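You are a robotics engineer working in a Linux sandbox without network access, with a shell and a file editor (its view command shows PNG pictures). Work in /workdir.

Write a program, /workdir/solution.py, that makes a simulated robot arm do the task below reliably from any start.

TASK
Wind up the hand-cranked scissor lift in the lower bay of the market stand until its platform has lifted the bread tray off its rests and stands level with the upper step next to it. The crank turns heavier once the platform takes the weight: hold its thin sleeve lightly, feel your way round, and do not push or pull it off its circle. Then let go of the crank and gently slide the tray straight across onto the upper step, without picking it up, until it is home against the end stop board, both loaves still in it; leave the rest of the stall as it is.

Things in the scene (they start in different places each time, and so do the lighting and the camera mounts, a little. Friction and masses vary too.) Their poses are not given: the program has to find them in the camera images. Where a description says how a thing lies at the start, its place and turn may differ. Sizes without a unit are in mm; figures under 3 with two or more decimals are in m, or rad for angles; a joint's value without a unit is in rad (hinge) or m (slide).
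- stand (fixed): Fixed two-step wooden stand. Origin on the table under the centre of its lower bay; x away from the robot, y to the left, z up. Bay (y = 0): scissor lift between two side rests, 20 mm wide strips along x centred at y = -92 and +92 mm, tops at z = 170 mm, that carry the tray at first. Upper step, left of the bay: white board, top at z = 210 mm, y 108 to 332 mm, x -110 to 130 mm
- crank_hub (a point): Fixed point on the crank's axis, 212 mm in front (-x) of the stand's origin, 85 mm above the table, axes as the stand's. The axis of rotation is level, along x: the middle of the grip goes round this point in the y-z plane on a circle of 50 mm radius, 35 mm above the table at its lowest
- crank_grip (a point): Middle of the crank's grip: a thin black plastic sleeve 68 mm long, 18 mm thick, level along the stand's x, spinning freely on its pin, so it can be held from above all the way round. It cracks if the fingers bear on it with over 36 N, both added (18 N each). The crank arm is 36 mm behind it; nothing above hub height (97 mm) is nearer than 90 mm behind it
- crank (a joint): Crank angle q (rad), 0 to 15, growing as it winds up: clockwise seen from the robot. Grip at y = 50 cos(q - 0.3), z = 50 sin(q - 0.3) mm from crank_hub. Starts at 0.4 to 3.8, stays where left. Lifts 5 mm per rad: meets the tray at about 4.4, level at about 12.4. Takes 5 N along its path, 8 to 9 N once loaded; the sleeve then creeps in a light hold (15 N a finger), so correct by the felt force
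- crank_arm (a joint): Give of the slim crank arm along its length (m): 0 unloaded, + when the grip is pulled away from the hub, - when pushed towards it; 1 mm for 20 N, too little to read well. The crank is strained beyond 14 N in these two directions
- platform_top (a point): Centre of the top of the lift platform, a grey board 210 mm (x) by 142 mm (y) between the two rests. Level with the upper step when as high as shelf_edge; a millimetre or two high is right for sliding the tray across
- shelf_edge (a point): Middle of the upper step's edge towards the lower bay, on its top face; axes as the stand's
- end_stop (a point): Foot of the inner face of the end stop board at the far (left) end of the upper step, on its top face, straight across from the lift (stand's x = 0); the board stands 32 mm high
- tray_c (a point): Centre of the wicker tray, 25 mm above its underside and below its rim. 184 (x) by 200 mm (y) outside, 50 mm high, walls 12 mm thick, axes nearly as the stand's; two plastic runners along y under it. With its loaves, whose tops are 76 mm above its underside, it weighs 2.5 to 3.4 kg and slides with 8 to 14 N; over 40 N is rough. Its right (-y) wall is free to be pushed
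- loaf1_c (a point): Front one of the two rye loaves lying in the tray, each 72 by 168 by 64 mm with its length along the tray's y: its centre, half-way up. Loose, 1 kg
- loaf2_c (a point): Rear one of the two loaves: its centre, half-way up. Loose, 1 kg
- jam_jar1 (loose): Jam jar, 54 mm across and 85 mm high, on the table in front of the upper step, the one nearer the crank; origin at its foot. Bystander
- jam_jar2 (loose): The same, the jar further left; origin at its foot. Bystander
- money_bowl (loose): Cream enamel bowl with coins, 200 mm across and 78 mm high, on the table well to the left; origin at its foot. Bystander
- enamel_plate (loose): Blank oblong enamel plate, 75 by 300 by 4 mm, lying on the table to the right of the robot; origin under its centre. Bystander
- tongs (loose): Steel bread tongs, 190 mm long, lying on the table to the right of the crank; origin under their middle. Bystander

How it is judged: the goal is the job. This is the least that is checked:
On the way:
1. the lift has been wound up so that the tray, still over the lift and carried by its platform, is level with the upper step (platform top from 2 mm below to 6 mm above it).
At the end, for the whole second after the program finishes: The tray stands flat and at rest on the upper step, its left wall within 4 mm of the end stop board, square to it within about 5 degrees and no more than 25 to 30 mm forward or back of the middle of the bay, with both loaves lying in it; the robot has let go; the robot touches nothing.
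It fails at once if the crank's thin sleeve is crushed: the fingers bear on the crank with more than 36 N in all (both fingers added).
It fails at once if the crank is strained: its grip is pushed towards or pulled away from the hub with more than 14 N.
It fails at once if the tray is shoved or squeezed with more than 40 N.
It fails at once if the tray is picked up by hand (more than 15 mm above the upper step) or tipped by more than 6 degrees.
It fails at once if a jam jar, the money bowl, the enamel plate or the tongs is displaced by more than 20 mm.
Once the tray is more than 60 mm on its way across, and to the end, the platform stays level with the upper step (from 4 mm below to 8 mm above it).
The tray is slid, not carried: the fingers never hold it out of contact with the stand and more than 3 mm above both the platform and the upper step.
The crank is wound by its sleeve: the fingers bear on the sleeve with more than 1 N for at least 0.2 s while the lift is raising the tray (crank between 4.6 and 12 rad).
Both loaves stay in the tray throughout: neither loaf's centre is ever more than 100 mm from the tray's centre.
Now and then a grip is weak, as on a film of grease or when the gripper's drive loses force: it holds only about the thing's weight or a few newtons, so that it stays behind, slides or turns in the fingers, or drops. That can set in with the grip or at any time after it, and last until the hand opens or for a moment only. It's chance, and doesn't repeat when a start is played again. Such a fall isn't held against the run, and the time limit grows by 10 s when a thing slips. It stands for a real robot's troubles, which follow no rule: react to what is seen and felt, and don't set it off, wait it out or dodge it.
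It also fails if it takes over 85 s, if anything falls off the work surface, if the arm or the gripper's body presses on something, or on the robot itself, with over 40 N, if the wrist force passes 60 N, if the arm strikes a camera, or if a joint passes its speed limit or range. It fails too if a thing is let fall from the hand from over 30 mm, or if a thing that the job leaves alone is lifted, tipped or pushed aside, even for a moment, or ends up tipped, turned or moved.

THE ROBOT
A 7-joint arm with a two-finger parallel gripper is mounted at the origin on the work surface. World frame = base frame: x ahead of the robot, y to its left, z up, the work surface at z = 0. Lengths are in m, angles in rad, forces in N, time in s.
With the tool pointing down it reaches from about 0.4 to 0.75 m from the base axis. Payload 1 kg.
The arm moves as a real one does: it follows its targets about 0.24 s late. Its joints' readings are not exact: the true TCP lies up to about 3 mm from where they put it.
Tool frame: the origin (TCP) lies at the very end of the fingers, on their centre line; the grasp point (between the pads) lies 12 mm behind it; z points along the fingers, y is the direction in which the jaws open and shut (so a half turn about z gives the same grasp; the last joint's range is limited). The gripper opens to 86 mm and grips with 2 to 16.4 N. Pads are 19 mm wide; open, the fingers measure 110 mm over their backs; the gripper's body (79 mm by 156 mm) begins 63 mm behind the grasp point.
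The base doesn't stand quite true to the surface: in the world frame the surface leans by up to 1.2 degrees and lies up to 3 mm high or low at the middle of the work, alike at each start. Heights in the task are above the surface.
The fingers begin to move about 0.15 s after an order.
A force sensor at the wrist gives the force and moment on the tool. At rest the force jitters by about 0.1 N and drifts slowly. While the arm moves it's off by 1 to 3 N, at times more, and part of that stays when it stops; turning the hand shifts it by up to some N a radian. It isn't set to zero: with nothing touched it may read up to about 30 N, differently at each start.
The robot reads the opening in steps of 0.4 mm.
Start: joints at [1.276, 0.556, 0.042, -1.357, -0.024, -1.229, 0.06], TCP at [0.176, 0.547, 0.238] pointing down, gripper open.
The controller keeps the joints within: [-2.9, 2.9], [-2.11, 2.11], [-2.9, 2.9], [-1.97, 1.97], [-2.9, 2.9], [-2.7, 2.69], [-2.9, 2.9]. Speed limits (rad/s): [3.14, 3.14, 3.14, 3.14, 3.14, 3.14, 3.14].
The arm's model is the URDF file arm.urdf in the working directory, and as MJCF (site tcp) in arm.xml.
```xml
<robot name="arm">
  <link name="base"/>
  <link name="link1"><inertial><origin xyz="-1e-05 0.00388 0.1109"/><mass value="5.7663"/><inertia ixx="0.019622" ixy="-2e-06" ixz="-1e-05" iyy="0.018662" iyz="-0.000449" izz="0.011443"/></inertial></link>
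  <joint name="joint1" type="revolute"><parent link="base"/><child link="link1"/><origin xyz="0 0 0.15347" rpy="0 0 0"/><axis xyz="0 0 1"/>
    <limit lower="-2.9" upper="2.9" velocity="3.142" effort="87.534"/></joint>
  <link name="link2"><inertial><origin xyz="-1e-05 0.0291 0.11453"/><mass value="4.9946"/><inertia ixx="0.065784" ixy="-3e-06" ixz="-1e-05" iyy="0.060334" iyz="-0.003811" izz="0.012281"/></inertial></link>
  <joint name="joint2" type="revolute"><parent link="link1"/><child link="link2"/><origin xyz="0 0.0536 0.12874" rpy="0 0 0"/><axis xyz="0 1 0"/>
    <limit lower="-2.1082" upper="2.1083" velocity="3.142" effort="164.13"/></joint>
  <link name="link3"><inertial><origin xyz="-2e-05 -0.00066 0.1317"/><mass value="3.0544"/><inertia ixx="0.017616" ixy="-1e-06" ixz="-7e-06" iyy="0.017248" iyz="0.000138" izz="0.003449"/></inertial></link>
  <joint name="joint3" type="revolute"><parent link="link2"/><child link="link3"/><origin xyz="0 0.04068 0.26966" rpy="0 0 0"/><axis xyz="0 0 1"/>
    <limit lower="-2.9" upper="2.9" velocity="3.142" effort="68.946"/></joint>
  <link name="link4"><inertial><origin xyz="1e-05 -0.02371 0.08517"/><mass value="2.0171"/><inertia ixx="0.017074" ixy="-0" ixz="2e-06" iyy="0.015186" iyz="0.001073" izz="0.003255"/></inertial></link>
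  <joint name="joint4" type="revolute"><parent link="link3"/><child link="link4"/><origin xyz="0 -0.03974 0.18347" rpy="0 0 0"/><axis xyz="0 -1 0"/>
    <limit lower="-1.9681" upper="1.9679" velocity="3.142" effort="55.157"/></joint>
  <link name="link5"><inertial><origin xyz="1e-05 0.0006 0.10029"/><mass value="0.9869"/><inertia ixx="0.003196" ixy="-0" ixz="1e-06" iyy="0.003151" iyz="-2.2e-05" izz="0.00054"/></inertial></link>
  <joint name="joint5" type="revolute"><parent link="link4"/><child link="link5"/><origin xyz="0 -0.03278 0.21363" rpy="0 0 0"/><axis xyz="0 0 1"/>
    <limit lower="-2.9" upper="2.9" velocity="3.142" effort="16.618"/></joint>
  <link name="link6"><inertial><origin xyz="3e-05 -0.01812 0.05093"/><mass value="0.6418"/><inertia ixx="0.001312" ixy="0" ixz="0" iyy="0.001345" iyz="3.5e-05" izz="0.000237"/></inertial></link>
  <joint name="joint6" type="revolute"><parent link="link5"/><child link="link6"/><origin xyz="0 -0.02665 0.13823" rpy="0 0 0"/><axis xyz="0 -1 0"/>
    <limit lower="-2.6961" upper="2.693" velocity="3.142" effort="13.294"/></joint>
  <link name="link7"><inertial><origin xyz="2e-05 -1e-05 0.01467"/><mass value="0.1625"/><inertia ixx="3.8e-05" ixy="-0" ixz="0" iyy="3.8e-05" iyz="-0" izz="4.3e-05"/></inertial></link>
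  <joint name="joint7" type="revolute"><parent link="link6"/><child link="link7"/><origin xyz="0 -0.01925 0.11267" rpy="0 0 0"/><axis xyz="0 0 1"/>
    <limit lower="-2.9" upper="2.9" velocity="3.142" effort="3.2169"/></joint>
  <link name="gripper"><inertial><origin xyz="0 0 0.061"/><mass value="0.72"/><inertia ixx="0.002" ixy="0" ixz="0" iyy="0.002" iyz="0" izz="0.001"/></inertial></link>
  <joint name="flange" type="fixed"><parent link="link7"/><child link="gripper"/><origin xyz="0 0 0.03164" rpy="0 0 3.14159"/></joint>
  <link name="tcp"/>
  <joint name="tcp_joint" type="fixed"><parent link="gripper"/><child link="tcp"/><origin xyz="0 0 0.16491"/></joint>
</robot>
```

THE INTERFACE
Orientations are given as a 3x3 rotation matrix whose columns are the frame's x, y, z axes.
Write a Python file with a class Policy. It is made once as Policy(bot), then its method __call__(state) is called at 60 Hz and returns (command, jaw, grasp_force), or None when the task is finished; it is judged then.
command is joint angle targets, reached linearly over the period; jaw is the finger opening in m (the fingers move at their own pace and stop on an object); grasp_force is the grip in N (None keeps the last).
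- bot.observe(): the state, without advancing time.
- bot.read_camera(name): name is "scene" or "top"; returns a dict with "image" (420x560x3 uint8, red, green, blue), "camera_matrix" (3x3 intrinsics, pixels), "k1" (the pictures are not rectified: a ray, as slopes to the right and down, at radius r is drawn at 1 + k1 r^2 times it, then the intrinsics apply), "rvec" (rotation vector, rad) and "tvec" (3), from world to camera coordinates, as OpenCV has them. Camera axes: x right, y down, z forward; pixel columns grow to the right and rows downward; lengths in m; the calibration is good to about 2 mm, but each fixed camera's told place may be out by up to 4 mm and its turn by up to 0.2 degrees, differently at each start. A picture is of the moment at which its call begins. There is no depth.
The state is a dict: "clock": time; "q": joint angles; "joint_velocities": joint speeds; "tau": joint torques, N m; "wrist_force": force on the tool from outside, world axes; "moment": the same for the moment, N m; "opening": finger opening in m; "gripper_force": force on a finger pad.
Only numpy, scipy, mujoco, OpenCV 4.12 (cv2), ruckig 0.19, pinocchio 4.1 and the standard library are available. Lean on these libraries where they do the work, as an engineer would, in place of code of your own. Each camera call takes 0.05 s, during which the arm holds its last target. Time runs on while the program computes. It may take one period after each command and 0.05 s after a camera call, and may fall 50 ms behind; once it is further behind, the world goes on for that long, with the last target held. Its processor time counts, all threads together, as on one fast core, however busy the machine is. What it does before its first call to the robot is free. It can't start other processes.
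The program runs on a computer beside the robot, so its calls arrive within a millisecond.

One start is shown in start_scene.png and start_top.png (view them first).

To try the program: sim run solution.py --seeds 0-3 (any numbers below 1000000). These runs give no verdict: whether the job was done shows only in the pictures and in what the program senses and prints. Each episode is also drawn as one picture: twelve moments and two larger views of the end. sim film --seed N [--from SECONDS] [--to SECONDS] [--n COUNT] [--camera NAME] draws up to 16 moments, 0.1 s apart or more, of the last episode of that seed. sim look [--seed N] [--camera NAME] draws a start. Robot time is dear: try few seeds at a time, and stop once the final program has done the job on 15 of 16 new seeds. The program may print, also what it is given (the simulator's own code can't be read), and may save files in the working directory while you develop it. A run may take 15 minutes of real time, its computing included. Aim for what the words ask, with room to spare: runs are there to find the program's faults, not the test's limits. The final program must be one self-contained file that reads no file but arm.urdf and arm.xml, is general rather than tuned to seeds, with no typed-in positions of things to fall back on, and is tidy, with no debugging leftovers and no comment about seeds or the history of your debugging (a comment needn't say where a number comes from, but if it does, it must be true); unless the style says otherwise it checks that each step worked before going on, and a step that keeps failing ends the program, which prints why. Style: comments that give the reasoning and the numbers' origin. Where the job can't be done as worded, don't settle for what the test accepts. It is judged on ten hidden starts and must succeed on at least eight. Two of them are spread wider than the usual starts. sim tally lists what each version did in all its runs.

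View /workdir/start_scene.png

View /workdir/start_top.png

```bash
cd /workdir; ls -la; cat arm.xml; sim --help; nproc; python -V
```

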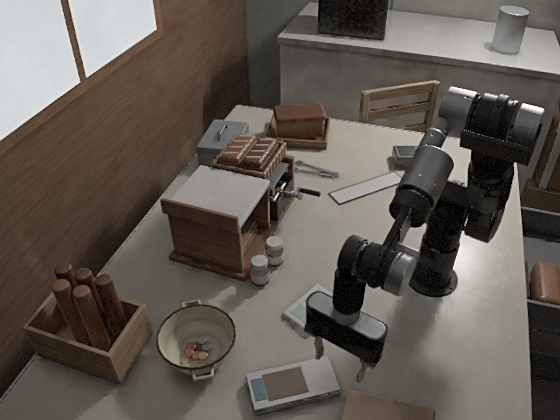

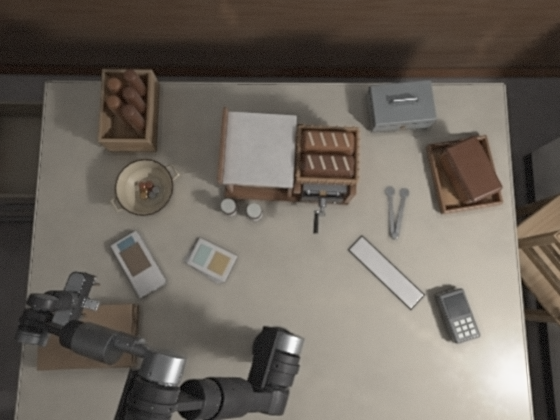

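```text
total 640
drwxr-xr-x  3 agent agent   4096 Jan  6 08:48 .
drwxr-xr-x 23 root  root    4096 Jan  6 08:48 ..
-rw-r--r--  1 agent agent   3485 Jan  1  1970 arm.urdf
-rw-r--r--  1 agent agent   2420 Jan  1  1970 arm.xml
drwxr-xr-x  2 agent agent   4096 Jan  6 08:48 pics
-rw-r--r--  1 agent agent 335820 Jan  1  1970 start_scene.png
-rw-r--r--  1 agent agent 296900 Jan  1  1970 start_top.png
<mujoco model="arm">
  <compiler angle="radian" eulerseq="XYZ"/>
  <worldbody>
    <body name="link1" pos="0 0 0.15347" euler="0 0 0">
      <joint name="joint1" axis="0 0 1" range="-2.9 2.9" armature="1.2"/>
      <inertial pos="-1e-05 0.00388 0.1109" mass="5.7663" fullinertia="0.019622 0.018662 0.011443 -2e-06 -1e-05 -0.000449"/>
      <body name="link2" pos="0 0.0536 0.12874" euler="0 0 0">
        <joint name="joint2" axis="0 1 0" range="-2.1082 2.1083" armature="2.99"/>
        <inertial pos="-1e-05 0.0291 0.11453" mass="4.9946" fullinertia="0.065784 0.060334 0.012281 -3e-06 -1e-05 -0.003811"/>
        <body name="link3" pos="0 0.04068 0.26966" euler="0 0 0">
          <joint name="joint3" axis="0 0 1" range="-2.9 2.9" armature="0.602"/>
          <inertial pos="-2e-05 -0.00066 0.1317" mass="3.0544" fullinertia="0.017616 0.017248 0.003449 -1e-06 -7e-06 0.000138"/>
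          <body name="link4" pos="0 -0.03974 0.18347" euler="0 0 0">
            <joint name="joint4" axis="0 -1 0" range="-1.9681 1.9679" armature="0.567"/>
            <inertial pos="1e-05 -0.02371 0.08517" mass="2.0171" fullinertia="0.017074 0.015186 0.003255 -0 2e-06 0.001073"/>
            <body name="link5" pos="0 -0.03278 0.21363" euler="0 0 0">
              <joint name="joint5" axis="0 0 1" range="-2.9 2.9" armature="0.107"/>
              <inertial pos="1e-05 0.0006 0.10029" mass="0.9869" fullinertia="0.003196 0.003151 0.00054 -0 1e-06 -2.2e-05"/>
              <body name="link6" pos="0 -0.02665 0.13823" euler="0 0 0">
                <joint name="joint6" axis="0 -1 0" range="-2.6961 2.693" armature="0.075"/>
                <inertial pos="3e-05 -0.01812 0.05093" mass="0.6418" fullinertia="0.001312 0.001345 0.000237 0 0 3.5e-05"/>
                <body name="link7" pos="0 -0.01925 0.11267" euler="0 0 0">
                  <joint name="joint7" axis="0 0 1" range="-2.9 2.9" armature="0.00458"/>
                  <inertial pos="2e-05 -1e-05 0.01467" mass="0.1625" fullinertia="3.8e-05 3.8e-05 4.3e-05 -0 0 -0"/>
                  <body name="gripper" pos="0 0 0.03164" euler="0 0 3.14159">
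                    <inertial pos="0 0 0.061" mass="0.72" diaginertia="0.002 0.002 0.001"/>
                    <site name="tcp" pos="0 0 0.16491"/>
                  </body>
                </body>
              </body>
            </body>
          </body>
        </body>
      </body>
    </body>
  </worldbody>
</mujoco>usage: sim [-h] {run,look,film,tally} ...

positional arguments:
  {run,look,film,tally}

options:
  -h, --help            show this help message and exit
4
Python 3.13.15
```

```bash
cd /workdir; sim run --help; sim look --help; sim film --help; sim tally; ls pics
mkdir -p dev data
cat > dev/cap.py <<'E'
import numpy as np, pickle, os, glob
class Policy:
    def __init__(s, bot):
        s.bot=bot
    def __call__(s, st):
        d={n:[s.bot.read_camera(n) for _ in range(2)] for n in ('scene','top')}
        d['st']=st
        k=len(glob.glob('/workdir/data/cap_*.pkl'))
        import zlib
        h=zlib.crc32(d['top'][0]['tvec'].tobytes())
        pickle.dump(d,open(f'/workdir/data/cap_{h}.pkl','wb'))
        print(h, st, {n:{k:v for k,v in d[n][0].items() if k!='image'} for n in ('scene','top')})
        return None
E
time sim run dev/cap.py --seeds 0-1
```

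```text
usage: sim run [-h] [--seeds SEEDS] [--film] program

positional arguments:
  program

options:
  -h, --help     show this help message and exit
  --seeds SEEDS
  --film
usage: sim look [-h] [--seed SEED] [--camera CAMERA]

options:
  -h, --help       show this help message and exit
  --seed SEED
  --camera CAMERA
usage: sim film [-h] [--seed SEED] [--from START] [--to STOP] [--n N]
                [--camera CAMERA]

options:
  -h, --help       show this help message and exit
  --seed SEED
  --from START
  --to STOP
  --n N
  --camera CAMERA
no runs yet
seed 0: ran (1.5 s)
  peaks (forces smoothed over 0.04 s; joint_speed as a share of its limit): {'wrist_N': 0.14, 'joint_speed': 0.0}
  printed:
    2529972710 {'clock': 0.0, 'q': array([ 1.27551754,  0.55587505,  0.04348985, -1.35714349, -0.02161666,
           -1.22944024,  0.06030424]), 'joint_velocities': array([-0.00874192, -0.00229165, -0.00632811,  0.00142559, -0.00022   ,
            0.00427158,  0.00038318]), 'tau': array([-5.27585144e-03, -3.98206044e+01, -1.63956226e+00,  1.26360195e+01,
           -6.30290471e-01, -5.30431876e-02,  4.32339057e-03]), 'wrist_force': array([  4.34687896,   8.35991732, -14.00319377]), 'moment': array([ 0.20502829, -0.26434001, -0.09711291]), 'gripper_force': 0.0, 'opening': 0.08560000000000001} {'scene': {'camera_matrix': array([[504.34546146,   0.        , 281.23566566],
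           [  0.        , 504.34546146, 212.68320366],
           [  0.        ,   0.        ,   1.        ]]), 'k1': -0.11758086970054478, 'rvec': array([ 0.44230211, -2.70279565,  1.25708628]), 'tvec': array([0.44788758, 0.18864925, 1.53608187])}, 'top': {'camera_matrix': array([[480.66671242,   0.        , 277.89859444],
           [  0.        , 480.66671242, 209.837579  ],
           [  0.        ,   0.        ,   1.        ]]), 'k1': 0.039623180459352855, 'rvec': array([ 2.1265758 , -2.13769091,  0.19824396]), 'tvec': array([0.00167985, 0.50255964, 1.62586299])}}
seed 1: ran (1.5 s)
  peaks (forces smoothed over 0.04 s; joint_speed as a share of its limit): {'wrist_N': 0.14, 'joint_speed': 0.0}
  printed:
    2957598659 {'clock': 0.0, 'q': array([ 1.27551996,  0.55587726,  0.04348648, -1.35714589, -0.02161597,
           -1.22943384,  0.06029946]), 'joint_velocities': array([-0.00822333, -0.00097463,  0.00043782,  0.00449351,  0.00022516,
            0.00157973,  0.00139918]), 'tau': array([-4.68985158e-03, -3.98162440e+01, -1.63746606e+00,  1.26412101e+01,
           -6.26406286e-01, -5.13684903e-02,  4.25511851e-03]), 'wrist_force': array([ 1.24637116, -7.96603422, -3.61081255]), 'moment': array([-0.08504582,  0.01501693, -0.08802698]), 'gripper_force': 0.0, 'opening': 0.08560000000000001} {'scene': {'camera_matrix': array([[504.34546146,   0.        , 281.23566566],
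           [  0.        , 504.34546146, 212.68320366],
           [  0.        ,   0.        ,   1.        ]]), 'k1': -0.11758086970054478, 'rvec': array([ 0.45266628, -2.69277944,  1.26047504]), 'tvec': array([0.45422429, 0.18481303, 1.49146432])}, 'top': {'camera_matrix': array([[480.66671242,   0.        , 277.89859444],
           [  0.        , 480.66671242, 209.837579  ],
           [  0.        ,   0.        ,   1.        ]]), 'k1': 0.039623180459352855, 'rvec': array([ 2.1061776 , -2.14812452,  0.19983897]), 'tvec': array([0.02295601, 0.50084556, 1.64796114])}}
2 run

real	0m16.765s
user	0m0.056s
sys	0m0.065s
```

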